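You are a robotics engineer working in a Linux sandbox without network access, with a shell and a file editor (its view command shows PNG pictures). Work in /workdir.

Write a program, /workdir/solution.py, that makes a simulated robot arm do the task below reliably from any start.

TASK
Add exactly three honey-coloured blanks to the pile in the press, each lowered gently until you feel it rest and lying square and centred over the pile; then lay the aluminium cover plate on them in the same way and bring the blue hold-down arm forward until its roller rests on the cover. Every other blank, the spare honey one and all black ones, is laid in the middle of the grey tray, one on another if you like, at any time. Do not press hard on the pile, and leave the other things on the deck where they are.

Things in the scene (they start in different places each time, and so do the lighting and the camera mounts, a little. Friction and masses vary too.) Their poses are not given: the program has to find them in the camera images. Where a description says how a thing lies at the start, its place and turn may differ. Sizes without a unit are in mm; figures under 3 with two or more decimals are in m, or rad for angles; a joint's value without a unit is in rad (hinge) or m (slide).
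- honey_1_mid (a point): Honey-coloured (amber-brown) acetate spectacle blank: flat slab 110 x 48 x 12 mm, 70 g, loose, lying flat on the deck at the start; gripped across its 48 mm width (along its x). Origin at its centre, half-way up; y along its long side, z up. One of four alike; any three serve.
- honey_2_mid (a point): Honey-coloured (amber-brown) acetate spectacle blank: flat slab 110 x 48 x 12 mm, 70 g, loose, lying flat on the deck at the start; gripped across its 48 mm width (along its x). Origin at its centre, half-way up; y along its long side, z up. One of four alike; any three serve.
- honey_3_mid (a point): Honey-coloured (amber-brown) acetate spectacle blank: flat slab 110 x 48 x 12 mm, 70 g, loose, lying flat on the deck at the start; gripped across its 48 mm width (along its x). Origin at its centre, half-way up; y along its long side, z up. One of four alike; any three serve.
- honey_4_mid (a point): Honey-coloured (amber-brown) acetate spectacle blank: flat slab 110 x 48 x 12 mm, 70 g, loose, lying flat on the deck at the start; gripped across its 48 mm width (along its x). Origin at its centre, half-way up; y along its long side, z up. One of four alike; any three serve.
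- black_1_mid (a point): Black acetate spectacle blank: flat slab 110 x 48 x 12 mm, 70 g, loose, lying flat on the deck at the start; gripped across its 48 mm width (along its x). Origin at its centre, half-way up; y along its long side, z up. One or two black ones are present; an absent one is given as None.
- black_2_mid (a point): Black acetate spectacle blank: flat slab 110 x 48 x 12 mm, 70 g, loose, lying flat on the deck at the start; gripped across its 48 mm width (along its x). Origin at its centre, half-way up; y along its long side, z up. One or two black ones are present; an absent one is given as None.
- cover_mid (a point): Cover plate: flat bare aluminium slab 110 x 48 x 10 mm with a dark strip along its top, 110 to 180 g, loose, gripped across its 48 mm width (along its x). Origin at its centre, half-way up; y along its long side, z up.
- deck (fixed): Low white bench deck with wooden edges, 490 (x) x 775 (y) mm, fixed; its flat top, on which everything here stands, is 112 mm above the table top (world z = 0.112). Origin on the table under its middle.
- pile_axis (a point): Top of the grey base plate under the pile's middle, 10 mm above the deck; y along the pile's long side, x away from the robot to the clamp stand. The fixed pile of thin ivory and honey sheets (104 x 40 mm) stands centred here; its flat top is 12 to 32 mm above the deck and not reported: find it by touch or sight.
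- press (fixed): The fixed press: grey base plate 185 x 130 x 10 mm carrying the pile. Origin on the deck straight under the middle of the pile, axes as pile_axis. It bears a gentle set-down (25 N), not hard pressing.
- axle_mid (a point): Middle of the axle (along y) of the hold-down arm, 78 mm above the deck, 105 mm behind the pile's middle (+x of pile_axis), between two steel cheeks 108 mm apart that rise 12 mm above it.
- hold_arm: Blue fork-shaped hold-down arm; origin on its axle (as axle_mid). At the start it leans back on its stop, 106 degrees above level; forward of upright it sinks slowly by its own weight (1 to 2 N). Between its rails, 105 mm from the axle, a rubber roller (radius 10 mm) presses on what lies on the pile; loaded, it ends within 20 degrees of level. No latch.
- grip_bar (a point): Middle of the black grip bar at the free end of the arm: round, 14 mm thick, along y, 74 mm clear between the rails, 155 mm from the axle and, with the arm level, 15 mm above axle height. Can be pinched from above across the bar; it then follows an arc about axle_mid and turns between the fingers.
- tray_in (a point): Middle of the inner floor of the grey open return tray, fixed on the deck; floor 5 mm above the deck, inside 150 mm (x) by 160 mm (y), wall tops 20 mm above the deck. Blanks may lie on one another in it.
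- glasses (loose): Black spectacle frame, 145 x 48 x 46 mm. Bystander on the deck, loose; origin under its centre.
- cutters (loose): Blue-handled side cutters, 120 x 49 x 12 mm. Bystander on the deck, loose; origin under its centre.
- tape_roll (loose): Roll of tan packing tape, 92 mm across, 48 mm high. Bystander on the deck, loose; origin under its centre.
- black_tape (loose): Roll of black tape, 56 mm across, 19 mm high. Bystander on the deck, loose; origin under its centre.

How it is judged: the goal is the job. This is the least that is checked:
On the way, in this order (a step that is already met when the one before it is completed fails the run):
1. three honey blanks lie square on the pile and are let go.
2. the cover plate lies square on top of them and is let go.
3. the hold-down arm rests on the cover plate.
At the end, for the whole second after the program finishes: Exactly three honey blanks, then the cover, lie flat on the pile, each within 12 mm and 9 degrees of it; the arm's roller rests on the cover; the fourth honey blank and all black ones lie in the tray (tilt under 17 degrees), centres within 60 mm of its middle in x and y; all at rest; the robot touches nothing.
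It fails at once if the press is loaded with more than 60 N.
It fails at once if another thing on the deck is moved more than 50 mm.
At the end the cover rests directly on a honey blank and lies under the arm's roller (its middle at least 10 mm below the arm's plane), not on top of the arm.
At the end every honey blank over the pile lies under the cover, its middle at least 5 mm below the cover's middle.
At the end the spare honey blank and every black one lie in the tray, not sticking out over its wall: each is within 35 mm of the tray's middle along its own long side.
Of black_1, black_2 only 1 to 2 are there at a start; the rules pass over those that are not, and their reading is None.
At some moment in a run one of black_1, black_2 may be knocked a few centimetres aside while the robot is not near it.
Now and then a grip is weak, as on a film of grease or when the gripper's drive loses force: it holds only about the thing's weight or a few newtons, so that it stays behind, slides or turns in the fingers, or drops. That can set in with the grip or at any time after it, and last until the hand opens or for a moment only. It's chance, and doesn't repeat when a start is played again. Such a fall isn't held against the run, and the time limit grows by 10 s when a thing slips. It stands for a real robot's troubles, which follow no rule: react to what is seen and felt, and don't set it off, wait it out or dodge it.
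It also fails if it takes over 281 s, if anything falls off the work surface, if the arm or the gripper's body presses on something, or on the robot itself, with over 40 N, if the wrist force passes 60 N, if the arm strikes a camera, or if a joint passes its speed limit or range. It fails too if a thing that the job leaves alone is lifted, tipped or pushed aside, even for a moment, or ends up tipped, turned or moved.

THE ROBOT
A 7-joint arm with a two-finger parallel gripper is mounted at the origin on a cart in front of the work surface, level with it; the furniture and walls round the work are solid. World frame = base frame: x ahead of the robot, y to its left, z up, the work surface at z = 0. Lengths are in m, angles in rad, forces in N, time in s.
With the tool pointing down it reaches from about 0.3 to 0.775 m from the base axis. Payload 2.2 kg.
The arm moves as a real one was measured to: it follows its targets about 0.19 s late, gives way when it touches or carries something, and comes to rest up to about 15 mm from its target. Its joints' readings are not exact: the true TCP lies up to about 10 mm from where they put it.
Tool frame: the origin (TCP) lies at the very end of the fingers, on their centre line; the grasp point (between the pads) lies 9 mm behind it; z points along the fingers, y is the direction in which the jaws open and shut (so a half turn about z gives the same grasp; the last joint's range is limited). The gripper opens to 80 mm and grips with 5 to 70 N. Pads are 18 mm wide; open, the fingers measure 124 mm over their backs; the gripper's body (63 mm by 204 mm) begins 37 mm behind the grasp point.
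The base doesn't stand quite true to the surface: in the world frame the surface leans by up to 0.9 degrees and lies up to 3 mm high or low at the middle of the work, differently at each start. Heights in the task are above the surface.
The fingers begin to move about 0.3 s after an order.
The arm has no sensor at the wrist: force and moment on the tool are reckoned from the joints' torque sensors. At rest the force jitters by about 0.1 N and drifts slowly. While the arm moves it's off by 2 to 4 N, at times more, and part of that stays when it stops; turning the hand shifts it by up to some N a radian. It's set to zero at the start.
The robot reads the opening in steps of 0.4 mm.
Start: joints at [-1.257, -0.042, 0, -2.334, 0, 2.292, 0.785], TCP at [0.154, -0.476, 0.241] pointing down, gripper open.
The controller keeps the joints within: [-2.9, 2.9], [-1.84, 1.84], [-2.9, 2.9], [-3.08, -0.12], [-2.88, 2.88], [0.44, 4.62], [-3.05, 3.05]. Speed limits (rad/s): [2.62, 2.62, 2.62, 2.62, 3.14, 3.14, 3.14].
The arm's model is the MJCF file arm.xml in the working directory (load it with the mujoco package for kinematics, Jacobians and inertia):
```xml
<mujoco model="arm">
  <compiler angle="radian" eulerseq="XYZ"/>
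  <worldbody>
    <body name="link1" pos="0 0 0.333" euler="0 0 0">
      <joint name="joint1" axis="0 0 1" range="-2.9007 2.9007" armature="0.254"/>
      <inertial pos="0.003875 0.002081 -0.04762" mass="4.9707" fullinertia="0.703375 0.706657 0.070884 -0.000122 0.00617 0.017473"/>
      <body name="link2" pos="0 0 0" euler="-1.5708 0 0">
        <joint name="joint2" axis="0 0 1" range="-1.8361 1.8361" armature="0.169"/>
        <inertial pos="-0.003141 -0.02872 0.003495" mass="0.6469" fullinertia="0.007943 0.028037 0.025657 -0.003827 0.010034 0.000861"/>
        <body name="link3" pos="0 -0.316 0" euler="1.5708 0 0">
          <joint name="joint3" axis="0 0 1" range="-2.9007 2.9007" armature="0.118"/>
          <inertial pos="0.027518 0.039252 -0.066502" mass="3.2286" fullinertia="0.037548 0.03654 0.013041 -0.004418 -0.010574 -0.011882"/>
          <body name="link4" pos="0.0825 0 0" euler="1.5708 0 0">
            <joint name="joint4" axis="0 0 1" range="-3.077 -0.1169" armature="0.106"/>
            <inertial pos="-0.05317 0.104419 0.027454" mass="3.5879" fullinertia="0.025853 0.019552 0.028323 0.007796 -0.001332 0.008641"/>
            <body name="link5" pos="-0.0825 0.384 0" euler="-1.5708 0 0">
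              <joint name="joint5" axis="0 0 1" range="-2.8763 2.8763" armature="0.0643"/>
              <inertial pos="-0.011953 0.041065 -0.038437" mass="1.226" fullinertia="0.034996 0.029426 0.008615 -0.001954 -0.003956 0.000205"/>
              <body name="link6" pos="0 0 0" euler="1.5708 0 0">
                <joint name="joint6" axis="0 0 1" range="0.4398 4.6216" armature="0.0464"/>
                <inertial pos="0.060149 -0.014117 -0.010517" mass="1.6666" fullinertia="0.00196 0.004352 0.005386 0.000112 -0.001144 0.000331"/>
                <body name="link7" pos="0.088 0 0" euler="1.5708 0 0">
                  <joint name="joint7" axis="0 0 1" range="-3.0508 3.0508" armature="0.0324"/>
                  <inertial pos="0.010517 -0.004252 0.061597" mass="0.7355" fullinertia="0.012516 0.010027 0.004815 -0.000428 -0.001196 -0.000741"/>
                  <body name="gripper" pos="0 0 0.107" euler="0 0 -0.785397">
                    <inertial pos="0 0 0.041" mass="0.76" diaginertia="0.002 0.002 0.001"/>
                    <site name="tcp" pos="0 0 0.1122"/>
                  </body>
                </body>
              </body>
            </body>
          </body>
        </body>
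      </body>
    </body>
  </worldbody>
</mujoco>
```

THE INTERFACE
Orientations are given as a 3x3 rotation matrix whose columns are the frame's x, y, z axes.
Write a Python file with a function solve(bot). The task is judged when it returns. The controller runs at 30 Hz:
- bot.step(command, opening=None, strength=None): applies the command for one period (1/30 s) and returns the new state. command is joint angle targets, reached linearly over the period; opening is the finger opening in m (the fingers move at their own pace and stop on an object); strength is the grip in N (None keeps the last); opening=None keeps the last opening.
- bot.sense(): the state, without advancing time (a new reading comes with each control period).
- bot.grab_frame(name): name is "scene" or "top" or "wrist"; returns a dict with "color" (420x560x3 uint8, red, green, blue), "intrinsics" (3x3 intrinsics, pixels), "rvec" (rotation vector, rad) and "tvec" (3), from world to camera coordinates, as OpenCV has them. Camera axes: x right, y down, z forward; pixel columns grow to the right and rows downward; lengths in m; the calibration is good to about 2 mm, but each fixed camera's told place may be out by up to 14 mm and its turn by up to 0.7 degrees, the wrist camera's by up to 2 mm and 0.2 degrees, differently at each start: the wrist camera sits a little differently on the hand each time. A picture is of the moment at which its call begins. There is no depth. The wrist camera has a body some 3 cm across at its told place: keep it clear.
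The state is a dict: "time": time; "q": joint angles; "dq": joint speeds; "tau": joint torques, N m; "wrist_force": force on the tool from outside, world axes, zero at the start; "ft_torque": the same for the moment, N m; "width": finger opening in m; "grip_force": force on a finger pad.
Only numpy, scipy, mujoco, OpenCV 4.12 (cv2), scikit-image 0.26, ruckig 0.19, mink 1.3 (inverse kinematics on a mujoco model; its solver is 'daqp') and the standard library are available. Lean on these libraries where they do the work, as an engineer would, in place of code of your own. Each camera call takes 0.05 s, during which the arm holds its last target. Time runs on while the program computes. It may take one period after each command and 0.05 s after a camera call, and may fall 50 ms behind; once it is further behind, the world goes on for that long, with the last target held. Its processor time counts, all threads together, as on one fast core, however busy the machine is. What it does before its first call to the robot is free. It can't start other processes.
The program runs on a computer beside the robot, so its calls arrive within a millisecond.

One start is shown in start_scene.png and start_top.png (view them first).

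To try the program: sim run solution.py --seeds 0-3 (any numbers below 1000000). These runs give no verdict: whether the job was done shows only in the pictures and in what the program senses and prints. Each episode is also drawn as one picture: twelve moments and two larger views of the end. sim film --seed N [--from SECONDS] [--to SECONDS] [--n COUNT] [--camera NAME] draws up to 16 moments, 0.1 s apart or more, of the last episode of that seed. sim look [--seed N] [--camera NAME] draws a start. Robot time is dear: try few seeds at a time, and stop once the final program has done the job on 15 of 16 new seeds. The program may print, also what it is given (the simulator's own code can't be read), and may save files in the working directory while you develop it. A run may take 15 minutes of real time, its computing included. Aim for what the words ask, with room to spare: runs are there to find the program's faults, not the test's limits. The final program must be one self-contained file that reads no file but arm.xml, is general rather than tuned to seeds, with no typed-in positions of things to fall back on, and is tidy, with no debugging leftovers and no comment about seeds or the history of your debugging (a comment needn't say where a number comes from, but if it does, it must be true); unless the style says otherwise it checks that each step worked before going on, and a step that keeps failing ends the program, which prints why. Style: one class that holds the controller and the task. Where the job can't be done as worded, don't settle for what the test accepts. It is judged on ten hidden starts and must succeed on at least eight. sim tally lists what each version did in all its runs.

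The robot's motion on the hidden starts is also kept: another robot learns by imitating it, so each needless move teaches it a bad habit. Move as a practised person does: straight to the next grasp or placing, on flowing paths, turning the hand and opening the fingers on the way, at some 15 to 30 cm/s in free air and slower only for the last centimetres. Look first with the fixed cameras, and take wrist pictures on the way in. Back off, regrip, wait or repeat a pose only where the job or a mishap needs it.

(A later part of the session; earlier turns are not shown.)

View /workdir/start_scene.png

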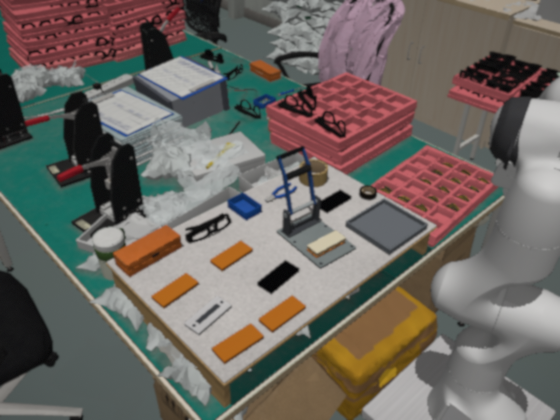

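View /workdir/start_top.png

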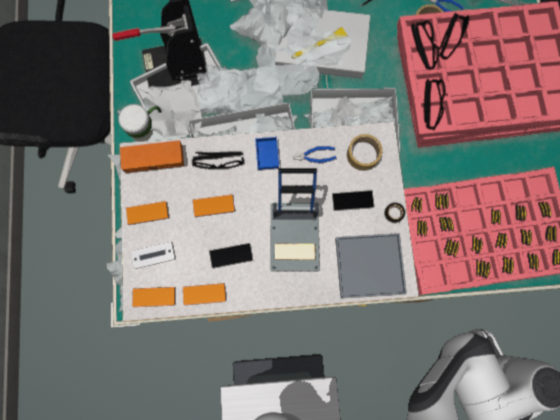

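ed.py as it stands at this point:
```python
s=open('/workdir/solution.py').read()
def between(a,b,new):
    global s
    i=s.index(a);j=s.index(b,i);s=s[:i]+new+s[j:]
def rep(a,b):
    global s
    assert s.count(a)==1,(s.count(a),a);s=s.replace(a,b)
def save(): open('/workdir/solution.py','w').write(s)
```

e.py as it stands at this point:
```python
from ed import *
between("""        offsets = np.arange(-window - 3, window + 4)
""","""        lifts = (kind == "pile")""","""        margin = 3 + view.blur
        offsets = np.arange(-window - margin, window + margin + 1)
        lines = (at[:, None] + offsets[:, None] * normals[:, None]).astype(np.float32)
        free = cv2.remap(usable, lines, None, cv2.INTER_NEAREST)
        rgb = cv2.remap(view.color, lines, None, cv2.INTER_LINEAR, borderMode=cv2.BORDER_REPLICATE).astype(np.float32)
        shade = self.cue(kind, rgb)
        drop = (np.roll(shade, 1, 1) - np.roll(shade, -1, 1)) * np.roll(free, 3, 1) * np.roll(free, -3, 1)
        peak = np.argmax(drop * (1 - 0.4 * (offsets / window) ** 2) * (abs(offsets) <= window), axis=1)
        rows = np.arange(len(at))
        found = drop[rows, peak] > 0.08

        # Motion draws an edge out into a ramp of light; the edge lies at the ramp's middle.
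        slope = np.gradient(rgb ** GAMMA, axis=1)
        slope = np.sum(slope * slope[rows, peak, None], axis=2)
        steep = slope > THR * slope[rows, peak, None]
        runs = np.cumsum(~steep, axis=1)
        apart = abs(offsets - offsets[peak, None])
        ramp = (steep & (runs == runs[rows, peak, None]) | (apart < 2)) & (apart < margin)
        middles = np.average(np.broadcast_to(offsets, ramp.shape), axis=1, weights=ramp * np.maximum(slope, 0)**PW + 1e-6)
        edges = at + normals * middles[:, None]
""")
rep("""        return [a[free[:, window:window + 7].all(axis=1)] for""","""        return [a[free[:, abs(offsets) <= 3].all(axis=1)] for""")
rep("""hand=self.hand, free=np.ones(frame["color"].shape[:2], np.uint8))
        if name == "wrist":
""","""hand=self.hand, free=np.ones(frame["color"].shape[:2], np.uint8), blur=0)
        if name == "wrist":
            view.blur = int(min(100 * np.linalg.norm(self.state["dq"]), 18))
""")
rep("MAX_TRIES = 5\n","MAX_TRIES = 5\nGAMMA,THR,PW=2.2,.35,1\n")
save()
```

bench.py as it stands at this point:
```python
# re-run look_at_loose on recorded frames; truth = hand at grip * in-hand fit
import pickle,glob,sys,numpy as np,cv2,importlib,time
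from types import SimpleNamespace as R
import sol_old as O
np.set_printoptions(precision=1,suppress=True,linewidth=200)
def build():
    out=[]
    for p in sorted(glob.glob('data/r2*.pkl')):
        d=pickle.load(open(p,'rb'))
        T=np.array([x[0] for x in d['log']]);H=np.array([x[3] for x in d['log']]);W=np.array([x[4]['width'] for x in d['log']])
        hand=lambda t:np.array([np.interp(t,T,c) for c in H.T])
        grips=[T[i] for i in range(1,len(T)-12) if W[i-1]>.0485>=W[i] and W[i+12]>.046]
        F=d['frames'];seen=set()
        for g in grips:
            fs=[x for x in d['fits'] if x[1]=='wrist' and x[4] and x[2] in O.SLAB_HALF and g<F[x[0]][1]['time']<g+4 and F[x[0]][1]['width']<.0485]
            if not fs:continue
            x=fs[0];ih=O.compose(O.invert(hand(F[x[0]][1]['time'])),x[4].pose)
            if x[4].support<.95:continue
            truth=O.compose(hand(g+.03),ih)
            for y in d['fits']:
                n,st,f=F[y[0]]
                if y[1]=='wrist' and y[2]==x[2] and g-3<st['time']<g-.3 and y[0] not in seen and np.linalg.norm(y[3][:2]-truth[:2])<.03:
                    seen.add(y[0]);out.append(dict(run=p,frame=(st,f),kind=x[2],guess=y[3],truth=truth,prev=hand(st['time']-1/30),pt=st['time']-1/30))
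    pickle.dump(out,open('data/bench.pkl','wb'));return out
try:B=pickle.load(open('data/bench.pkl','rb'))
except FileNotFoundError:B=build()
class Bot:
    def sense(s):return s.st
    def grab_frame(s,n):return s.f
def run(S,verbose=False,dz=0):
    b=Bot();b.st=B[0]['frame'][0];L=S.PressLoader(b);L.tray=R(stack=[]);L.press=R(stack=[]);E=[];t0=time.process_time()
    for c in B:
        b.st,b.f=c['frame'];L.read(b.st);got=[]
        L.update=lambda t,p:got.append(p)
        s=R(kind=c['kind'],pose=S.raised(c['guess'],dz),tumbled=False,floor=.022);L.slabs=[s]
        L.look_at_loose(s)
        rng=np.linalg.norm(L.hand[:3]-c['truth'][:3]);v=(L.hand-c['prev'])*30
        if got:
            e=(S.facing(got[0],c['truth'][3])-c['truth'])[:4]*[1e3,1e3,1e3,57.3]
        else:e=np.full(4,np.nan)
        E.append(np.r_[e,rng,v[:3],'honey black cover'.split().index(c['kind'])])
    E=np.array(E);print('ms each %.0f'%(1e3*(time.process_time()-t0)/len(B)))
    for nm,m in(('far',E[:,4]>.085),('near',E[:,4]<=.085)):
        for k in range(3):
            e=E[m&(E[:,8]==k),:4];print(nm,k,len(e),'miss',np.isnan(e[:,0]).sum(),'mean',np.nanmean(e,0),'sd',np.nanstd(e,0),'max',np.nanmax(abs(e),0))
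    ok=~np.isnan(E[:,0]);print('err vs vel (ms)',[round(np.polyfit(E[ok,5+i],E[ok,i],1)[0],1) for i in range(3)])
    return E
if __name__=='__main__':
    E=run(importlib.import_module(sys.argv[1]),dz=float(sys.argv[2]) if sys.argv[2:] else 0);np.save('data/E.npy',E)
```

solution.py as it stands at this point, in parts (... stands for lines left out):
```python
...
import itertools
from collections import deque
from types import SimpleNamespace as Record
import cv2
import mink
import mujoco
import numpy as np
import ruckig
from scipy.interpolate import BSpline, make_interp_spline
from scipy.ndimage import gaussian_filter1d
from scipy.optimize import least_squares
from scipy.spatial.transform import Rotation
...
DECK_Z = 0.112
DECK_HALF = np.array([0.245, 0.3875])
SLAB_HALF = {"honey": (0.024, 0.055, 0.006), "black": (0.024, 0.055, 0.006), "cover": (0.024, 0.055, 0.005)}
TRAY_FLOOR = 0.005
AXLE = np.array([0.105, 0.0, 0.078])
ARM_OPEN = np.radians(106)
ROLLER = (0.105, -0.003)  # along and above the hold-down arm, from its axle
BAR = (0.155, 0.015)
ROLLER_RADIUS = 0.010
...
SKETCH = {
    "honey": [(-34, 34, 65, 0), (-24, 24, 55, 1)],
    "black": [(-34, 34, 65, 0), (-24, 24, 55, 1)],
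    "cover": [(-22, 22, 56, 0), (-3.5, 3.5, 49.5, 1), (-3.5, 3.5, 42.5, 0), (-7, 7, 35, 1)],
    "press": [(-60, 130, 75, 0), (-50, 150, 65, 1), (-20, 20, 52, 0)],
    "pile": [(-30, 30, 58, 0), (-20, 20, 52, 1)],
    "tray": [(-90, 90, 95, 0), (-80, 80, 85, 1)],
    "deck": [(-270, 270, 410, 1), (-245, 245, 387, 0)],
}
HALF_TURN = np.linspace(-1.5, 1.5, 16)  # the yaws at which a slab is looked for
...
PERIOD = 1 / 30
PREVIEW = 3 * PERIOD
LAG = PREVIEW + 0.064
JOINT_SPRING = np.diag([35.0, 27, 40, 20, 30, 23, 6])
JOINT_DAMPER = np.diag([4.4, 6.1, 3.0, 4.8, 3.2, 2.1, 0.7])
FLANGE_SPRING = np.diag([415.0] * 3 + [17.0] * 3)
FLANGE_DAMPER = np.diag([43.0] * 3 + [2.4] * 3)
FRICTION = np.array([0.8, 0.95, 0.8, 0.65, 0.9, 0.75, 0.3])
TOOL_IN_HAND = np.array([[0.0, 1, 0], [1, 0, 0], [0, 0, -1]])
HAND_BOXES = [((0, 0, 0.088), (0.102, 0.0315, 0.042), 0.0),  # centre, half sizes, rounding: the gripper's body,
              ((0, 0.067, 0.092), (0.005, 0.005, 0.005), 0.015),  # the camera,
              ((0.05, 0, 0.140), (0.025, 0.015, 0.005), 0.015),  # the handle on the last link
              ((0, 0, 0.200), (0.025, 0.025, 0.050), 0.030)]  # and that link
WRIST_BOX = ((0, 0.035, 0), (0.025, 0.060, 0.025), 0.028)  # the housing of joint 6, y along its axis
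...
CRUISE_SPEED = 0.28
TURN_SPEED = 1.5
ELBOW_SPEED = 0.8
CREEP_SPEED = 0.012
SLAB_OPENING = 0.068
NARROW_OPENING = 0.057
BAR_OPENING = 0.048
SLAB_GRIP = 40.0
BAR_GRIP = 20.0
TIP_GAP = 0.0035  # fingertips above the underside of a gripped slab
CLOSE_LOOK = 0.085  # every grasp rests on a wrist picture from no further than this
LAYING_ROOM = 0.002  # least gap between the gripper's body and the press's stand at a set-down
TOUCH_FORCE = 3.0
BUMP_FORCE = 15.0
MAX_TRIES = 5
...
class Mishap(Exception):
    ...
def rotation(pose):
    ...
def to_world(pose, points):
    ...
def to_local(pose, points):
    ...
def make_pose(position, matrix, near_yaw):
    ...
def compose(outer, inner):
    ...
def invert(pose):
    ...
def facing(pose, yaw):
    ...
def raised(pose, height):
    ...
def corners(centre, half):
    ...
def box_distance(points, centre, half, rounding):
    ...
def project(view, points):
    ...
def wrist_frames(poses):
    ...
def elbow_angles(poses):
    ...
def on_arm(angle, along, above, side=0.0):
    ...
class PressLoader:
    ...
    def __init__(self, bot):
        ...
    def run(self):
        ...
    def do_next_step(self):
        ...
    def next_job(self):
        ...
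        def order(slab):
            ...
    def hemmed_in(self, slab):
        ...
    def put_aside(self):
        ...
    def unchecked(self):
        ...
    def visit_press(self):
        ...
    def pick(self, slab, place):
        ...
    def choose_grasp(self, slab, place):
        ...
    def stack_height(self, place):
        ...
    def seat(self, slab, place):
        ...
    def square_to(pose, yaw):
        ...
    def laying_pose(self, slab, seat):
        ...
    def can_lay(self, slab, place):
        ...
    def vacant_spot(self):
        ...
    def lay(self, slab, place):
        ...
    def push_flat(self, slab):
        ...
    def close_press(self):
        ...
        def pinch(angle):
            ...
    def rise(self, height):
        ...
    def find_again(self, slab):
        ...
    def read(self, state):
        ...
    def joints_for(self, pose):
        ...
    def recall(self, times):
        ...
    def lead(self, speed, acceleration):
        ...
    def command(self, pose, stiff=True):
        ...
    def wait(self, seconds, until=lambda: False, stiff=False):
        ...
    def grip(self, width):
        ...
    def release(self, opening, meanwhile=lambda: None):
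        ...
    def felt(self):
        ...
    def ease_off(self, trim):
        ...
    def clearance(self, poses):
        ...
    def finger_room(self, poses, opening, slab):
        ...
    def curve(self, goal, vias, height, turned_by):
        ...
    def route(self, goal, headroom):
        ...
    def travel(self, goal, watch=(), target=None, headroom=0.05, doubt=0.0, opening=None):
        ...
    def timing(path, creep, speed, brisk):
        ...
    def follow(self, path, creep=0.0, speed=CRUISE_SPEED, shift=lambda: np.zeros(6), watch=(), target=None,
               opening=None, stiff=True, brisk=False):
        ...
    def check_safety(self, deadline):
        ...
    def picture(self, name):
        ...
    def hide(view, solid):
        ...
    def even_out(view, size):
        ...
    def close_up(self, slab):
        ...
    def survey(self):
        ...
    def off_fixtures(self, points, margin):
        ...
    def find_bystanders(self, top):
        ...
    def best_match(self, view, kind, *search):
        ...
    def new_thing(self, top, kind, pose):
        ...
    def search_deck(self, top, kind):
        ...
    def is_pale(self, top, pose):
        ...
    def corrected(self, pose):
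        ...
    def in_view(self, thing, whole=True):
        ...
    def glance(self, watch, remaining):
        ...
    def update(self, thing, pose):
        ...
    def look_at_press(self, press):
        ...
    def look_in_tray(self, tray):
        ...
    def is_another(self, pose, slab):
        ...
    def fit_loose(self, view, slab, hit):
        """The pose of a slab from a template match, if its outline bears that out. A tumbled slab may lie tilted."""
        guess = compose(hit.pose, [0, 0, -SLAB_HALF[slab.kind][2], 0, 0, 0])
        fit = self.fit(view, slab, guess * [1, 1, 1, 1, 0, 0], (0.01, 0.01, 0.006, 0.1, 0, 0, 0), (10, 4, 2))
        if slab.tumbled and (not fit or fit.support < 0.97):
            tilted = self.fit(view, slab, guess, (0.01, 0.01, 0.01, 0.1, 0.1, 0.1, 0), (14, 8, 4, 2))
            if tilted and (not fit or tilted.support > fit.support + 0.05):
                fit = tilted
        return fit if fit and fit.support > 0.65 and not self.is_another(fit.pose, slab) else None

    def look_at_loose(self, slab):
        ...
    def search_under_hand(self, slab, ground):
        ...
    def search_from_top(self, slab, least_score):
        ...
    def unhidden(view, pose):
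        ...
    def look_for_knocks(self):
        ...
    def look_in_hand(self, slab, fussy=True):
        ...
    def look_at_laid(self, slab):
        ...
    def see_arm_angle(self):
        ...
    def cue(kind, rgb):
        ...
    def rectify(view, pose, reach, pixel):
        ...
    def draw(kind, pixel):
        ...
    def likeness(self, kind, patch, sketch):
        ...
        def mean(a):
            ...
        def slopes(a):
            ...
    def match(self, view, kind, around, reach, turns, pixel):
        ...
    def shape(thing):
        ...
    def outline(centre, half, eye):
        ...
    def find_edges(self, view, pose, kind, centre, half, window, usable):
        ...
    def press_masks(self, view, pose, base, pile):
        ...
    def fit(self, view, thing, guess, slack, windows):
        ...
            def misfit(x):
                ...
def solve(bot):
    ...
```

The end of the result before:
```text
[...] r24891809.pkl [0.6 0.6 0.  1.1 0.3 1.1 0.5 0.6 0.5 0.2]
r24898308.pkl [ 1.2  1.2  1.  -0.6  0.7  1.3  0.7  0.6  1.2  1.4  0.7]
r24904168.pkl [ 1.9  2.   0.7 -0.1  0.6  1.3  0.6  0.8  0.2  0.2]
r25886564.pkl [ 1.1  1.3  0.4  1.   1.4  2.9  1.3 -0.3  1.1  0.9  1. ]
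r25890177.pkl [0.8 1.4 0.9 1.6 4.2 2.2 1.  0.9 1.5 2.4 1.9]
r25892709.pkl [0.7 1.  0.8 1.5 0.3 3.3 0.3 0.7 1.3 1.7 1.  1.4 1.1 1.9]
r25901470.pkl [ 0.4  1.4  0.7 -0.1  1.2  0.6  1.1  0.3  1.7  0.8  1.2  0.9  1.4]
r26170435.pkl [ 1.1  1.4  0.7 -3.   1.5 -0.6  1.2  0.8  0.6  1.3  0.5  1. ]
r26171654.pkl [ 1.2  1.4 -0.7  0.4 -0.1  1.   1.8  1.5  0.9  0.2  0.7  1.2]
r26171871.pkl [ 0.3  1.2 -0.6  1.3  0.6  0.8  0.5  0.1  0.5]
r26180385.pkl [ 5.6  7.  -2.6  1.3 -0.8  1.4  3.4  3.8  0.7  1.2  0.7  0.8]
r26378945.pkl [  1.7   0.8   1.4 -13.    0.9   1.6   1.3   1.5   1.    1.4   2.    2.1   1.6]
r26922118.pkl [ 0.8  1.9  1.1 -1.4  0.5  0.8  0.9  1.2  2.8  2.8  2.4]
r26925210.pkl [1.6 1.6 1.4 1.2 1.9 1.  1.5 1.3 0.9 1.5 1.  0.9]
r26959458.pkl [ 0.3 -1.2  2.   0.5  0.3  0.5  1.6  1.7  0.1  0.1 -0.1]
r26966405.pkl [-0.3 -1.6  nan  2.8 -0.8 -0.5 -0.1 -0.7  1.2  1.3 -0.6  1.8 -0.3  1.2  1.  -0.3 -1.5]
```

```bash
cd /workdir && cat > e.py <<'EOF'
from ed import *
rep("""        margin = 3 + view.blur
""","""        margin = 18 if view.name == "wrist" else 3
""")
rep(", blur=0)",")")
rep("""            view.blur = int(min(100 * np.linalg.norm(self.state["dq"]), 18))
""","")
save()
EOF
python e.py; cat > b3.py <<'EOF'
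from bench import *
import solution as S,io,contextlib
for g,t,p in((2.2,.35,1),(2.2,.2,1),(2.2,.5,1),(2.2,.35,2),(1.8,.35,1),(2.4,.35,1)):
  for dz in (0,-.008):
    S.GAMMA,S.THR,S.PW=g,t,p
    with contextlib.redirect_stdout(io.StringIO()):E=run(S,dz=dz)
    z=E[:,2];m=np.nanmedian(z);print(g,t,p,dz,'miss',np.isnan(z).sum(),'med %.2f'%m,np.nanpercentile(abs(z-m),[50,80,95,98]).round(2).tolist(),np.nanpercentile(abs(E[:,:2]-np.nanmedian(E[:,:2],0)),[80,98],axis=0).round(2).tolist())
EOF
python b3.py
cat > b4.py <<'EOF'
import pickle,glob,numpy as np,solution as S,sol_old as O
from types import SimpleNamespace as R
from bench import Bot
np.set_printoptions(precision=1,suppress=True,linewidth=200)
for p in sorted(glob.glob('data/r2*.pkl')):
    d=pickle.load(open(p,'rb'));F=d['frames'];seen=set();print(p)
    for x in d['fits']:
        if x[1]=='wrist' and x[2]=='press' and x[0] not in seen and x[4]:
            seen.add(x[0]);b=Bot();_,b.st,b.f=F[x[0]];o=[]
            for M in(O,S):
                L=M.PressLoader(b);v=L.picture('wrist');r=L.fit(v,R(kind='press',floor=x[4].floor),x[3],(0.02, 0.02, 0.005, 0.02, 0, 0, 0.006), (18, 9, 4, 2))
                o+=[r.pose[:3]*1e3,'top %.1f yaw %.1f s %.2f |'%((r.pose[2]+r.floor)*1e3,r.pose[3]*57.3,r.support)] if r else [None]
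            print('  %.1f'%b.st['time'],*o)
EOF
python b4.py
```

```text
2.2 0.35 1 0 miss 1 med 0.97 [0.44, 1.06, 2.44, 3.92] [[0.8, 1.0], [1.8, 2.01]]
2.2 0.35 1 -0.008 miss 19 med 0.94 [0.61, 1.41, 3.34, 4.55] [[0.91, 1.0], [1.72, 2.13]]
2.2 0.2 1 0 miss 0 med 1.08 [0.48, 1.11, 2.46, 3.9] [[0.82, 0.99], [1.78, 2.02]]
2.2 0.2 1 -0.008 miss 21 med 1.09 [0.55, 1.24, 3.18, 4.28] [[0.9, 1.06], [1.69, 2.43]]
2.2 0.5 1 0 miss 2 med 0.81 [0.44, 1.02, 2.5, 4.2] [[0.84, 0.96], [1.8, 2.06]]
2.2 0.5 1 -0.008 miss 23 med 0.76 [0.54, 1.3, 3.2, 4.34] [[0.89, 1.03], [1.79, 2.15]]
2.2 0.35 2 0 miss 1 med 1.05 [0.46, 1.08, 2.56, 3.99] [[0.8, 1.0], [1.77, 2.08]]
2.2 0.35 2 -0.008 miss 21 med 1.02 [0.55, 1.32, 3.43, 5.76] [[0.9, 1.06], [1.7, 3.19]]
1.8 0.35 1 0 miss 2 med 0.69 [0.43, 1.08, 2.53, 3.97] [[0.82, 0.95], [1.93, 2.09]]
1.8 0.35 1 -0.008 miss 15 med 0.69 [0.49, 1.31, 3.16, 4.69] [[0.9, 0.93], [1.98, 2.07]]
2.4 0.35 1 0 miss 0 med 1.09 [0.49, 1.12, 2.37, 3.99] [[0.82, 0.96], [1.76, 2.03]]
2.4 0.35 1 -0.008 miss 24 med 1.07 [0.57, 1.47, 3.66, 4.68] [[0.94, 1.05], [1.66, 2.14]]
data/r24687769.pkl
  17.5 [542.3 -27.8 112.9] top 133.9 yaw 5.2 s 0.94 | [542.1 -27.8 113.2] top 134.0 yaw 5.2 s 0.86 |
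  17.7 [542.4 -27.8 114.7] top 134.9 yaw 5.3 s 1.00 | [542.1 -27.8 114.9] top 135.4 yaw 5.3 s 0.94 |
  18.0 [542.9 -29.3 114.1] top 135.2 yaw 5.2 s 1.00 | [542.8 -27.6 115.9] top 134.5 yaw 5.2 s 0.84 |
data/r24885807.pkl
  8.9 [413.1 -90.1 104.6] top 130.1 yaw 1.1 s 0.93 | [413.1 -90.2 104.9] top 129.5 yaw 1.0 s 0.88 |
  9.2 [414.6 -89.8 105.4] top 129.4 yaw 1.0 s 0.94 | [414.6 -89.8 105.6] top 129.0 yaw 0.9 s 0.94 |
  18.4 [416.4 -88.  107.5] top 131.8 yaw 0.8 s 0.93 | [416.4 -88.  107.8] top 131.4 yaw 0.8 s 0.90 |
  18.6 [416.8 -89.1 101.7] top 132.6 yaw 1.0 s 0.96 | [417.  -88.2 105.6] top 131.7 yaw 1.0 s 0.94 |
data/r24891809.pkl
  9.3 [418.1 -94.9 112.7] top 133.4 yaw -5.6 s 0.94 | [418.2 -94.8 112.8] top 132.7 yaw -5.6 s 0.94 |
  9.5 [419.3 -94.3 113.6] top 135.4 yaw -5.6 s 0.97 | [419.3 -94.2 113.8] top 135.2 yaw -5.6 s 1.00 |
  17.4 [419.4 -93.9 113.4] top 135.8 yaw -5.7 s 0.94 | [419.4 -93.9 113.5] top 135.6 yaw -5.7 s 0.94 |
  17.6 [419.6 -94.5 108.8] top 138.7 yaw -5.5 s 0.91 | [419.7 -94.3 110.1] top 137.8 yaw -5.5 s 0.87 |
  26.0 [419.4 -93.5 114.1] top 136.5 yaw -5.5 s 0.94 | [419.4 -93.5 114.3] top 136.2 yaw -5.5 s 0.94 |
  26.2 [419.8 -94.7 109.4] top 137.8 yaw -5.5 s 0.87 | [420.1 -94.2 112.9] top 136.5 yaw -5.4 s 0.88 |
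data/r24898308.pkl
  2.8 [431.    6.7 109.1] top 125.4 yaw -2.8 s 1.00 | [431.    6.7 109.4] top 124.9 yaw -2.8 s 1.00 |
  3.0 [431.3   5.8 108.5] top 124.7 yaw -2.8 s 1.00 | [431.3   5.9 108.8] top 124.5 yaw -2.8 s 1.00 |
  11.1 [429.9   8.2 109.6] top 123.6 yaw -2.7 s 0.94 | [429.9   8.3 109.7] top 123.4 yaw -2.7 s 0.95 |
  11.3 [430.5   7.4 108.9] top 123.8 yaw -2.6 s 1.00 | [430.5   7.5 109.1] top 123.8 yaw -2.6 s 1.00 |
  18.4 [429.9   8.4 109.7] top 123.4 yaw -2.5 s 0.94 | [429.9   8.4 109.9] top 123.1 yaw -2.6 s 0.99 |
  18.6 [430.5   7.4 109.3] top 123.6 yaw -2.7 s 1.00 | [430.5   7.5 109.6] top 123.6 yaw -2.6 s 1.00 |
  27.0 [429.9   8.3 109.6] top 123.1 yaw -2.6 s 0.94 | [429.8   8.2 109.6] top 122.6 yaw -2.6 s 0.94 |
  27.2 [430.4   7.8 109.5] top 123.9 yaw -2.6 s 1.00 | [430.4   7.9 109.8] top 123.9 yaw -2.6 s 1.00 |
data/r24904168.pkl
  9.3 [438.7 -75.1 113. ] top 221.7 yaw -4.9 s 0.66 | [438.5 -75.4 113.5] top 123.6 yaw -4.9 s 0.81 |
  9.5 [439.3 -71.8 110. ] top 122.9 yaw -4.8 s 0.94 | [439.3 -71.9 110.6] top 122.4 yaw -4.8 s 0.94 |
  17.3 [439.9 -70.6 109.2] top 126.3 yaw -4.8 s 0.94 | [439.9 -70.3 110.1] top 125.7 yaw -4.7 s 0.94 |
  17.5 [440.7 -70.6 109.6] top 127.6 yaw -4.8 s 1.00 | [440.7 -70.3 110.3] top 127.4 yaw -4.8 s 1.00 |
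  26.2 [439.9 -70.5 109.1] top 126.8 yaw -4.8 s 0.93 | [439.9 -70.2 110. ] top 126.5 yaw -4.8 s 0.93 |
  26.4 [440.3 -71.  109.1] top 127.8 yaw -4.9 s 0.98 | [440.3 -70.8 109.7] top 127.7 yaw -4.8 s 0.97 |
data/r25886564.pkl
  2.8 [431.4   8.6 110.3] top 123.1 yaw -2.7 s 1.00 | [431.4   8.7 110.8] top 123.0 yaw -2.6 s 1.00 |
  3.0 [432.2   6.9 108.4] top 122.7 yaw -2.6 s 1.00 | [432.2   7.1 108.9] top 122.8 yaw -2.6 s 1.00 |
data/r25890177.pkl
  3.0 [539.1 -62.6 116.2] top 142.8 yaw -3.9 s 1.00 | [538.9 -62.6 116.1] top 143.3 yaw -3.9 s 0.99 |
  3.2 [539.9 -63.9 114.4] top 142.5 yaw -3.8 s 1.00 | [539.6 -63.7 114.6] top 143.0 yaw -3.7 s 0.95 |
data/r25892709.pkl
  2.8 [433.5   0.8 114.5] top 143.2 yaw -2.8 s 1.00 | [433.3   0.9 115. ] top 143.4 yaw -2.8 s 0.99 |
  3.0 [434.5  -0.3 113.4] top 142.4 yaw -2.9 s 1.00 | [434.2  -0.  113.8] top 142.8 yaw -2.9 s 1.00 |
data/r25901470.pkl
  2.6 [455.4 -92.7 112. ] top 132.9 yaw 3.8 s 1.00 | [455.4 -92.6 112.3] top 132.6 yaw 3.8 s 1.00 |
  2.8 [456.6 -93.2 111.6] top 130.2 yaw 3.9 s 0.98 | [456.5 -92.2 112.7] top 128.9 yaw 3.9 s 0.98 |
data/r26170435.pkl
  2.7 [456.  -92.5 112.2] top 131.2 yaw 3.9 s 1.00 | [456.  -92.4 112.7] top 130.9 yaw 3.9 s 1.00 |
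  3.0 [457.1 -92.5 112.3] top 129.9 yaw 3.9 s 1.00 | [457.  -91.4 113.4] top 129.8 yaw 3.9 s 1.00 |
  12.1 [454.8 -92.  112.4] top 133.8 yaw 4.1 s 0.88 | [454.8 -91.9 112.6] top 133.6 yaw 4.1 s 0.95 |
  12.3 [455.5 -94.3 106.6] top 134.7 yaw 3.9 s 0.93 | [455.4 -94.2 106.8] top 133.6 yaw 3.9 s 0.90 |
  27.3 [452.3 -93.6 108.7] top 134.5 yaw 4.1 s 1.00 | [452.4 -93.6 109. ] top 134.3 yaw 4.1 s 0.98 |
  27.5 [454.1 -93.2 110.2] top 130.0 yaw 4.1 s 0.92 | [453.9 -93.2 110.5] top 130.0 yaw 4.1 s 0.90 |
data/r26171654.pkl
  2.5 [416.9 -88.4 107.3] top 132.8 yaw 0.9 s 0.98 | [416.8 -88.1 108.1] top 133.1 yaw 0.8 s 0.98 |
  2.7 [418.  -90.  106.3] top 130.7 yaw 0.8 s 0.99 | [418.  -89.4 107.2] top 130.7 yaw 0.9 s 0.98 |
  18.9 [414.8 -89.3 105.6] top 129.8 yaw 0.9 s 0.89 | [414.8 -89.4 105.9] top 130.0 yaw 0.9 s 0.90 |
  19.1 [415.8 -88.6 106.6] top 132.2 yaw 1.0 s 0.93 | [415.8 -88.6 106.9] top 131.8 yaw 1.0 s 0.96 |
data/r26171871.pkl
  2.8 [419.7 -94.1 114. ] top 137.1 yaw -5.5 s 1.00 | [419.6 -94.1 114.2] top 136.9 yaw -5.5 s 0.99 |
  3.0 [420.  -97.3 109.7] top 141.1 yaw -5.5 s 1.00 | [420.1 -96.7 111.4] top 139.8 yaw -5.5 s 1.00 |
  12.7 [420.1 -93.4 114.5] top 136.5 yaw -5.5 s 1.00 | [420.1 -93.4 114.7] top 136.0 yaw -5.6 s 1.00 |
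  26.2 [417.4 -94.6 112.3] top 137.4 yaw -5.6 s 1.00 | [417.7 -94.7 112.5] top 133.2 yaw -5.6 s 0.94 |
  26.4 [418.9 -94.1 113.3] top 135.8 yaw -5.5 s 0.97 | [418.9 -94.1 113.5] top 135.5 yaw -5.5 s 0.99 |
data/r26180385.pkl
  2.8 [433.4   0.3 114.6] top 142.7 yaw -2.8 s 1.00 | [433.2   0.4 115. ] top 142.8 yaw -2.8 s 1.00 |
  3.0 [434.3  -0.8 114.1] top 141.3 yaw -2.9 s 0.98 | [434.2  -0.5 114.7] top 141.2 yaw -2.9 s 0.98 |
  11.9 [432.1   0.8 108.7] top 145.7 yaw -2.8 s 0.96 | [432.2   0.9 109.2] top 145.0 yaw -2.8 s 0.95 |
  12.1 [432.7  -2.  109.3] top 145.7 yaw -2.8 s 0.94 | [432.9  -1.5 110.8] top 144.9 yaw -2.9 s 0.94 |
  26.2 [432.3   0.1 113.6] top 143.8 yaw -2.8 s 0.94 | [432.3   0.1 114. ] top 143.0 yaw -2.7 s 0.90 |
  26.4 [433.4  -0.4 113.8] top 142.4 yaw -2.8 s 1.00 | [433.4  -0.2 114.1] top 142.3 yaw -2.8 s 0.99 |
data/r26378945.pkl
  2.9 [430.2  20.  117.4] top 145.3 yaw -4.5 s 1.00 | [430.   20.1 117.8] top 146.1 yaw -4.5 s 0.98 |
  3.1 [430.6  18.7 116.3] top 145.9 yaw -4.7 s 1.00 | [430.5  20.4 118.2] top 146.5 yaw -4.7 s 0.95 |
  15.9 [429.6  19.4 116.8] top 144.0 yaw -4.7 s 1.00 | [429.6  19.5 117.1] top 143.8 yaw -4.7 s 1.00 |
  29.5 [429.3  19.3 116.2] top 144.3 yaw -4.6 s 0.93 | [429.3  19.3 116.5] top 144.1 yaw -4.6 s 0.91 |
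  29.7 [429.9  18.6 116.5] top 144.8 yaw -4.6 s 1.00 | [430.1  19.  117.1] top 144.3 yaw -4.6 s 0.99 |
data/r26922118.pkl
  2.8 [497.6 -58.2 114.3] top 139.1 yaw 0.0 s 1.00 | [497.5 -58.1 114.7] top 138.8 yaw 0.1 s 1.00 |
  3.0 [498.7 -60.1 110.8] top 137.1 yaw 0.0 s 1.00 | [498.8 -59.5 112.5] top 135.8 yaw 0.0 s 1.00 |
  12.3 [496.7 -57.4 104.7] top 140.3 yaw 0.2 s 0.96 | [496.8 -57.3 105.6] top 139.4 yaw 0.2 s 0.96 |
  20.1 [498.1 -57.7 114.1] top 136.5 yaw 0.2 s 0.92 | [498.1 -57.7 114.4] top 135.9 yaw 0.3 s 0.90 |
  20.3 [498.8 -58.2 114.2] top 135.8 yaw 0.1 s 1.00 | [498.9 -58.  114.7] top 135.5 yaw 0.1 s 0.92 |
data/r26925210.pkl
  2.9 [422.4 -11.4 113.9] top 137.9 yaw -0.5 s 0.91 | [422.5 -11.1 114.6] top 137.3 yaw -0.5 s 0.91 |
  3.1 [422.8 -11.3 112.9] top 138.3 yaw -0.5 s 0.99 | [422.7  -8.7 120.8] top 138.6 yaw -0.6 s 0.82 |
  19.2 [420.5 -10.6 103.6] top 139.5 yaw -0.4 s 0.93 | [420.6 -10.7 105.2] top 138.8 yaw -0.4 s 0.92 |
data/r26959458.pkl
  2.9 [453.   12.7 106.8] top 125.4 yaw 1.7 s 0.83 | [451.1  12.6 120.3] top 129.5 yaw 1.5 s 0.61 |
  3.1 [453.   13.  110.9] top 126.5 yaw 0.6 s 1.00 | [452.2  16.4 116.1] top 127.9 yaw 0.5 s 0.92 |
  26.0 [450.6   7.9 103.3] top 128.6 yaw 0.9 s 0.92 | [450.8   8.1 105.7] top 127.6 yaw 0.8 s 0.75 |
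  26.2 [451.4  10.2 102.9] top 130.1 yaw 0.7 s 0.89 | [451.3  12.8 103. ] top 128.8 yaw 0.7 s 0.80 |
data/r26966405.pkl
  3.0 [423.7 -10.7 107.2] top 138.2 yaw -1.8 s 0.87 | [423.3  -7.4 109.8] top 139.0 yaw -1.7 s 0.73 |
  3.2 [423.4 -12.7 109. ] top 139.0 yaw -2.3 s 0.83 | [423.4  -8.9 107.4] top 139.4 yaw -2.4 s 0.71 |
  23.2 [419.4  -8.4 103.7] top 141.3 yaw -2.4 s 0.89 | [419.7  -9.8 108.2] top 139.2 yaw -2.3 s 0.66 |
  23.5 [420.3 -10.4 105.6] top 141.5 yaw -2.3 s 0.81 | [420.7  -9.1 109.7] top 139.8 yaw -2.5 s 0.76 |
```

```bash
cd /workdir && cat > b5.py <<'EOF'
import pickle,glob,numpy as np,cv2,solution as S,sol_old as O
from types import SimpleNamespace as R
from bench import Bot
ims=[]
for p in('data/r26959458.pkl','data/r26966405.pkl'):
    d=pickle.load(open(p,'rb'));F=d['frames'];seen=set()
    for x in d['fits']:
        if x[1]=='wrist' and x[2]=='press' and x[0] not in seen and x[4]:
            seen.add(x[0]);b=Bot();_,b.st,b.f=F[x[0]]
            L=S.PressLoader(b);v=L.picture('wrist');r=L.fit(v,R(kind='press',floor=x[4].floor),x[3],(0.02, 0.02, 0.005, 0.02, 0, 0, 0.006), (18, 9, 4, 2))
            im=v.color.copy();sh=L.shape(R(kind='press',floor=r.floor))
            for box,m in zip(sh,L.press_masks(v,r.pose,*sh)):
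                pts,_,_,e,f=L.find_edges(v,r.pose,*box,2,m)
                for q in S.project(v,S.to_world(r.pose,pts)):cv2.circle(im,tuple(np.round(q).astype(int)),1,(0,255,0),-1)
                for q,ff in zip(e,f):cv2.circle(im,tuple(np.round(q).astype(int)),1,(255,0,0) if ff else (0,0,255),-1)
            ims.append(im)
ims+=[0*ims[0]]*(-len(ims)%3)
cv2.imwrite('pics/b.png',np.vstack([np.hstack(ims[i:i+3]) for i in range(0,len(ims),3)])[:,:,::-1])
EOF
python b5.py
```

View /workdir/pics/b.png

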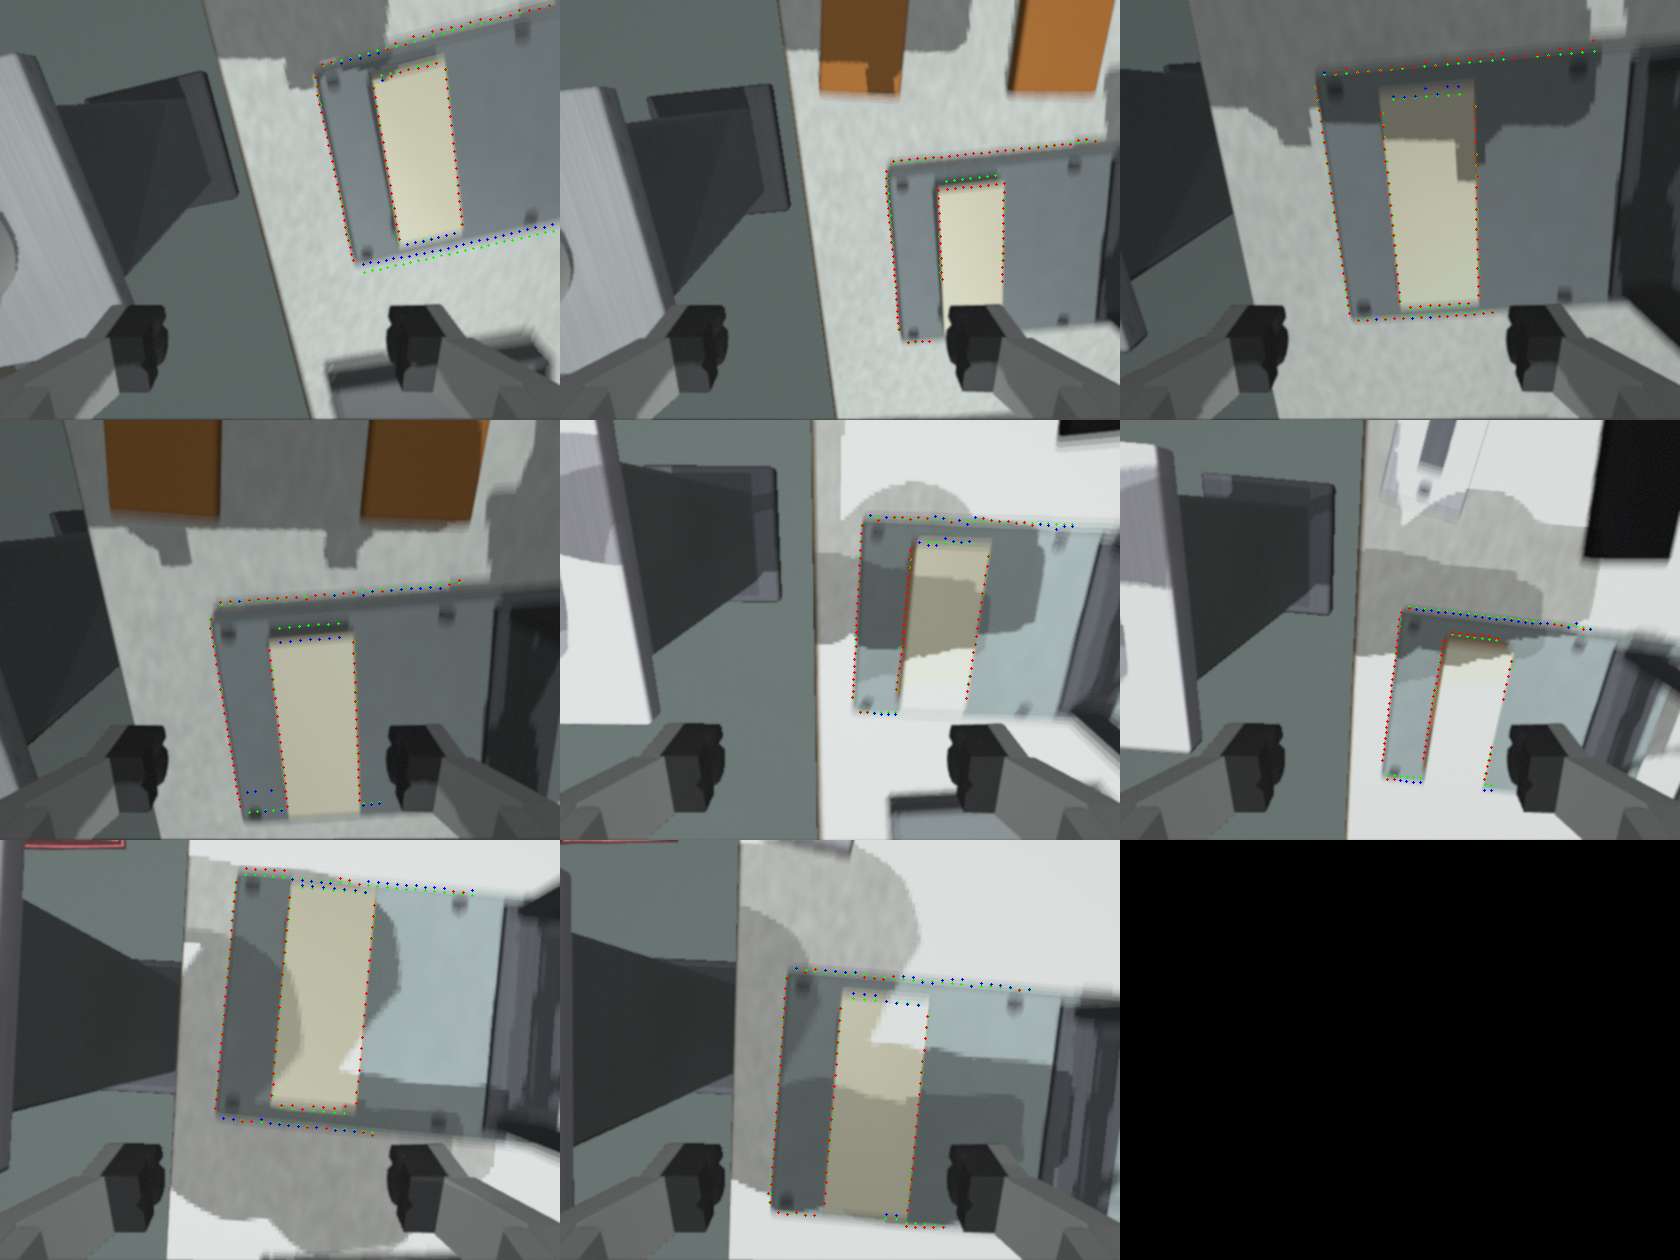

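```bash
cd /workdir && cat > e.py <<'EOF'
from ed import *
rep("""        found = drop[rows, peak] > 0.08
""","")
rep("""        slope = np.gradient(rgb ** GAMMA, axis=1)
""","""        slope = gaussian_filter1d(rgb ** GAMMA, SIG, axis=1, order=1)
""")
rep("""        edges = at + normals * middles[:, None]
""","""        edges, found = at + normals * middles[:, None], np.sum(drop * ramp, axis=1) > FT
""")
rep("GAMMA,THR,PW=2.2,.35,1","GAMMA,THR,PW,SIG,FT=2.2,.35,1,1.0,.2")
rep("""(10, 4, 2))
        if slab.tumbled""","""WIN)
        if slab.tumbled""")
rep("(0.01, 0.01, 0.006, 0.1, 0, 0, 0), WIN","(0.01, 0.01, 0.008, 0.1, 0, 0, 0), WIN")
rep("MAX_TRIES = 5\n","MAX_TRIES = 5\nWIN=(24,10,4,2)\n")
save()
EOF
python e.py; cat > b3.py <<'EOF'
from bench import *
import solution as S,io,contextlib
for g,t,sg,w in((2.2,.35,1,(10,4,2)),(2.2,.35,1,(24,10,4,2)),(2.2,.35,1,(30,10,3)),(2.2,.35,.7,(24,10,4,2)),(2.2,.25,1,(24,10,4,2)),(2.2,.35,1.4,(24,10,4,2)),(2.0,.35,1,(24,10,4,2))):
  for dz in (0,-.008,.008):
    S.GAMMA,S.THR,S.SIG,S.WIN=g,t,sg,w
    with contextlib.redirect_stdout(io.StringIO()):E=run(S,dz=dz)
    z=E[:,2];m=np.nanmedian(z);print(g,t,sg,w,dz,'miss',np.isnan(z).sum(),'med %.2f'%m,np.nanpercentile(abs(z-m),[50,80,95,98]).round(2).tolist(),np.nanpercentile(abs(E[:,:2]-np.nanmedian(E[:,:2],0)),[80,98],axis=0).round(2).tolist())
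EOF
python b3.py; python b4.py | tail -45
```

```text
2.2 0.35 1 (10, 4, 2) 0 miss 0 med 1.10 [0.45, 1.24, 2.43, 3.54] [[0.84, 1.02], [1.81, 1.98]]
2.2 0.35 1 (10, 4, 2) -0.008 miss 7 med 1.08 [0.55, 1.2, 2.41, 3.93] [[0.89, 1.0], [1.76, 2.08]]
2.2 0.35 1 (10, 4, 2) 0.008 miss 3 med 1.12 [0.45, 1.14, 2.4, 3.3] [[0.87, 1.04], [1.81, 2.02]]
2.2 0.35 1 (24, 10, 4, 2) 0 miss 0 med 1.09 [0.48, 1.21, 2.54, 3.55] [[0.83, 1.03], [1.81, 2.01]]
2.2 0.35 1 (24, 10, 4, 2) -0.008 miss 1 med 1.08 [0.46, 1.19, 2.41, 3.6] [[0.85, 1.03], [1.81, 2.03]]
2.2 0.35 1 (24, 10, 4, 2) 0.008 miss 0 med 1.10 [0.47, 1.21, 2.47, 3.47] [[0.87, 1.02], [1.94, 2.13]]
2.2 0.35 1 (30, 10, 3) 0 miss 0 med 1.06 [0.45, 1.18, 2.49, 3.77] [[0.84, 1.0], [1.82, 2.01]]
2.2 0.35 1 (30, 10, 3) -0.008 miss 1 med 1.04 [0.46, 1.03, 2.4, 3.83] [[0.81, 1.0], [1.78, 2.04]]
2.2 0.35 1 (30, 10, 3) 0.008 miss 0 med 1.06 [0.47, 1.15, 2.49, 3.73] [[0.83, 1.03], [1.83, 2.05]]
2.2 0.35 0.7 (24, 10, 4, 2) 0 miss 0 med 1.00 [0.47, 1.11, 2.49, 3.87] [[0.8, 0.98], [1.8, 2.03]]
2.2 0.35 0.7 (24, 10, 4, 2) -0.008 miss 1 med 1.00 [0.47, 1.05, 2.43, 3.87] [[0.82, 0.95], [1.8, 2.17]]
2.2 0.35 0.7 (24, 10, 4, 2) 0.008 miss 0 med 1.03 [0.46, 1.15, 2.46, 3.93] [[0.82, 0.99], [1.85, 2.05]]
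2.2 0.25 1 (24, 10, 4, 2) 0 miss 0 med 1.13 [0.48, 1.12, 2.45, 3.51] [[0.86, 1.02], [1.81, 2.01]]
2.2 0.25 1 (24, 10, 4, 2) -0.008 miss 1 med 1.12 [0.49, 1.04, 2.42, 3.51] [[0.84, 1.02], [1.8, 2.13]]
2.2 0.25 1 (24, 10, 4, 2) 0.008 miss 0 med 1.16 [0.48, 1.22, 2.42, 3.45] [[0.85, 1.02], [1.94, 2.04]]
2.2 0.35 1.4 (24, 10, 4, 2) 0 miss 0 med 1.23 [0.48, 1.2, 2.53, 3.3] [[0.88, 1.04], [1.82, 2.11]]
2.2 0.35 1.4 (24, 10, 4, 2) -0.008 miss 1 med 1.22 [0.53, 1.21, 2.55, 3.32] [[0.86, 1.04], [1.8, 2.01]]
2.2 0.35 1.4 (24, 10, 4, 2) 0.008 miss 0 med 1.23 [0.5, 1.21, 2.52, 3.26] [[0.88, 1.04], [1.89, 2.1]]
2.0 0.35 1 (24, 10, 4, 2) 0 miss 0 med 0.94 [0.46, 1.25, 2.48, 3.61] [[0.82, 1.01], [1.97, 2.02]]
2.0 0.35 1 (24, 10, 4, 2) -0.008 miss 1 med 0.94 [0.45, 1.17, 2.45, 3.69] [[0.8, 0.97], [1.79, 2.11]]
2.0 0.35 1 (24, 10, 4, 2) 0.008 miss 0 med 0.94 [0.46, 1.22, 2.48, 3.6] [[0.83, 0.99], [1.97, 2.18]]
  27.5 [454.1 -93.2 110.2] top 130.0 yaw 4.1 s 0.92 | [453.8 -93.2 110.4] top 130.4 yaw 4.1 s 0.90 |
data/r26171654.pkl
  2.5 [416.9 -88.4 107.3] top 132.8 yaw 0.9 s 0.98 | [416.8 -88.2 108.1] top 132.9 yaw 0.9 s 0.94 |
  2.7 [418.  -90.  106.3] top 130.7 yaw 0.8 s 0.99 | [418.  -89.3 107.4] top 130.7 yaw 0.8 s 0.96 |
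  18.9 [414.8 -89.3 105.6] top 129.8 yaw 0.9 s 0.89 | [414.8 -89.4 105.9] top 130.0 yaw 1.0 s 0.90 |
  19.1 [415.8 -88.6 106.6] top 132.2 yaw 1.0 s 0.93 | [415.8 -88.5 107. ] top 132.0 yaw 1.0 s 0.99 |
data/r26171871.pkl
  2.8 [419.7 -94.1 114. ] top 137.1 yaw -5.5 s 1.00 | [419.6 -94.  114.4] top 137.0 yaw -5.5 s 0.99 |
  3.0 [420.  -97.3 109.7] top 141.1 yaw -5.5 s 1.00 | [420.1 -96.6 111.3] top 139.7 yaw -5.5 s 1.00 |
  12.7 [420.1 -93.4 114.5] top 136.5 yaw -5.5 s 1.00 | [420.1 -93.3 114.9] top 135.9 yaw -5.6 s 1.00 |
  26.2 [417.4 -94.6 112.3] top 137.4 yaw -5.6 s 1.00 | [417.5 -94.7 112.7] top 135.1 yaw -5.7 s 0.94 |
  26.4 [418.9 -94.1 113.3] top 135.8 yaw -5.5 s 0.97 | [418.8 -94.1 113.7] top 135.7 yaw -5.5 s 1.00 |
data/r26180385.pkl
  2.8 [433.4   0.3 114.6] top 142.7 yaw -2.8 s 1.00 | [433.3   0.4 115.1] top 142.2 yaw -2.8 s 0.94 |
  3.0 [434.3  -0.8 114.1] top 141.3 yaw -2.9 s 0.98 | [434.2  -0.5 114.5] top 141.5 yaw -2.9 s 0.99 |
  11.9 [432.1   0.8 108.7] top 145.7 yaw -2.8 s 0.96 | [432.2   0.9 109.1] top 144.8 yaw -2.8 s 0.95 |
  12.1 [432.7  -2.  109.3] top 145.7 yaw -2.8 s 0.94 | [432.9  -1.4 111.1] top 144.6 yaw -2.9 s 0.93 |
  26.2 [432.3   0.1 113.6] top 143.8 yaw -2.8 s 0.94 | [432.3   0.2 114.2] top 143.2 yaw -2.8 s 0.88 |
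  26.4 [433.4  -0.4 113.8] top 142.4 yaw -2.8 s 1.00 | [433.4  -0.2 114.2] top 142.1 yaw -2.8 s 0.98 |
data/r26378945.pkl
  2.9 [430.2  20.  117.4] top 145.3 yaw -4.5 s 1.00 | [430.   20.1 118.1] top 145.6 yaw -4.5 s 0.90 |
  3.1 [430.6  18.7 116.3] top 145.9 yaw -4.7 s 1.00 | [430.7  20.9 119.5] top 145.8 yaw -4.8 s 0.83 |
  15.9 [429.6  19.4 116.8] top 144.0 yaw -4.7 s 1.00 | [429.6  19.5 117.2] top 143.7 yaw -4.7 s 1.00 |
  29.5 [429.3  19.3 116.2] top 144.3 yaw -4.6 s 0.93 | [429.3  19.4 116.5] top 144.1 yaw -4.7 s 0.90 |
  29.7 [429.9  18.6 116.5] top 144.8 yaw -4.6 s 1.00 | [430.1  19.5 117.7] top 144.1 yaw -4.5 s 0.97 |
data/r26922118.pkl
  2.8 [497.6 -58.2 114.3] top 139.1 yaw 0.0 s 1.00 | [497.5 -58.  114.8] top 138.7 yaw 0.1 s 1.00 |
  3.0 [498.7 -60.1 110.8] top 137.1 yaw 0.0 s 1.00 | [498.8 -59.5 112.5] top 135.5 yaw 0.0 s 1.00 |
  12.3 [496.7 -57.4 104.7] top 140.3 yaw 0.2 s 0.96 | [496.8 -57.4 105.9] top 139.2 yaw 0.2 s 0.95 |
  20.1 [498.1 -57.7 114.1] top 136.5 yaw 0.2 s 0.92 | [498.1 -57.6 114.6] top 136.0 yaw 0.2 s 0.89 |
  20.3 [498.8 -58.2 114.2] top 135.8 yaw 0.1 s 1.00 | [498.8 -57.9 114.7] top 135.4 yaw 0.1 s 0.92 |
data/r26925210.pkl
  2.9 [422.4 -11.4 113.9] top 137.9 yaw -0.5 s 0.91 | [422.4 -11.1 114.7] top 137.2 yaw -0.5 s 0.87 |
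  3.1 [422.8 -11.3 112.9] top 138.3 yaw -0.5 s 0.99 | [422.6  -8.3 122.4] top 138.8 yaw -0.6 s 0.84 |
  19.2 [420.5 -10.6 103.6] top 139.5 yaw -0.4 s 0.93 | [420.6 -10.6 105.2] top 138.5 yaw -0.4 s 0.91 |
data/r26959458.pkl
  2.9 [453.   12.7 106.8] top 125.4 yaw 1.7 s 0.83 | [451.7  14.3 115.5] top 128.2 yaw 1.6 s 0.83 |
  3.1 [453.   13.  110.9] top 126.5 yaw 0.6 s 1.00 | [452.2  16.5 116.3] top 128.1 yaw 0.6 s 0.92 |
  26.0 [450.6   7.9 103.3] top 128.6 yaw 0.9 s 0.92 | [450.5  10.6 104. ] top 129.0 yaw 1.0 s 0.86 |
  26.2 [451.4  10.2 102.9] top 130.1 yaw 0.7 s 0.89 | [451.4  12.7 103.6] top 128.6 yaw 0.7 s 0.86 |
data/r26966405.pkl
  3.0 [423.7 -10.7 107.2] top 138.2 yaw -1.8 s 0.87 | [423.   -7.1 111.8] top 139.8 yaw -1.9 s 0.89 |
  3.2 [423.4 -12.7 109. ] top 139.0 yaw -2.3 s 0.83 | [423.   -9.  111.4] top 140.1 yaw -2.3 s 0.91 |
  23.2 [419.4  -8.4 103.7] top 141.3 yaw -2.4 s 0.89 | [420.1  -9.  111.5] top 137.6 yaw -2.5 s 0.92 |
  23.5 [420.3 -10.4 105.6] top 141.5 yaw -2.3 s 0.81 | [420.6  -7.6 107.4] top 140.3 yaw -2.3 s 0.87 |
```

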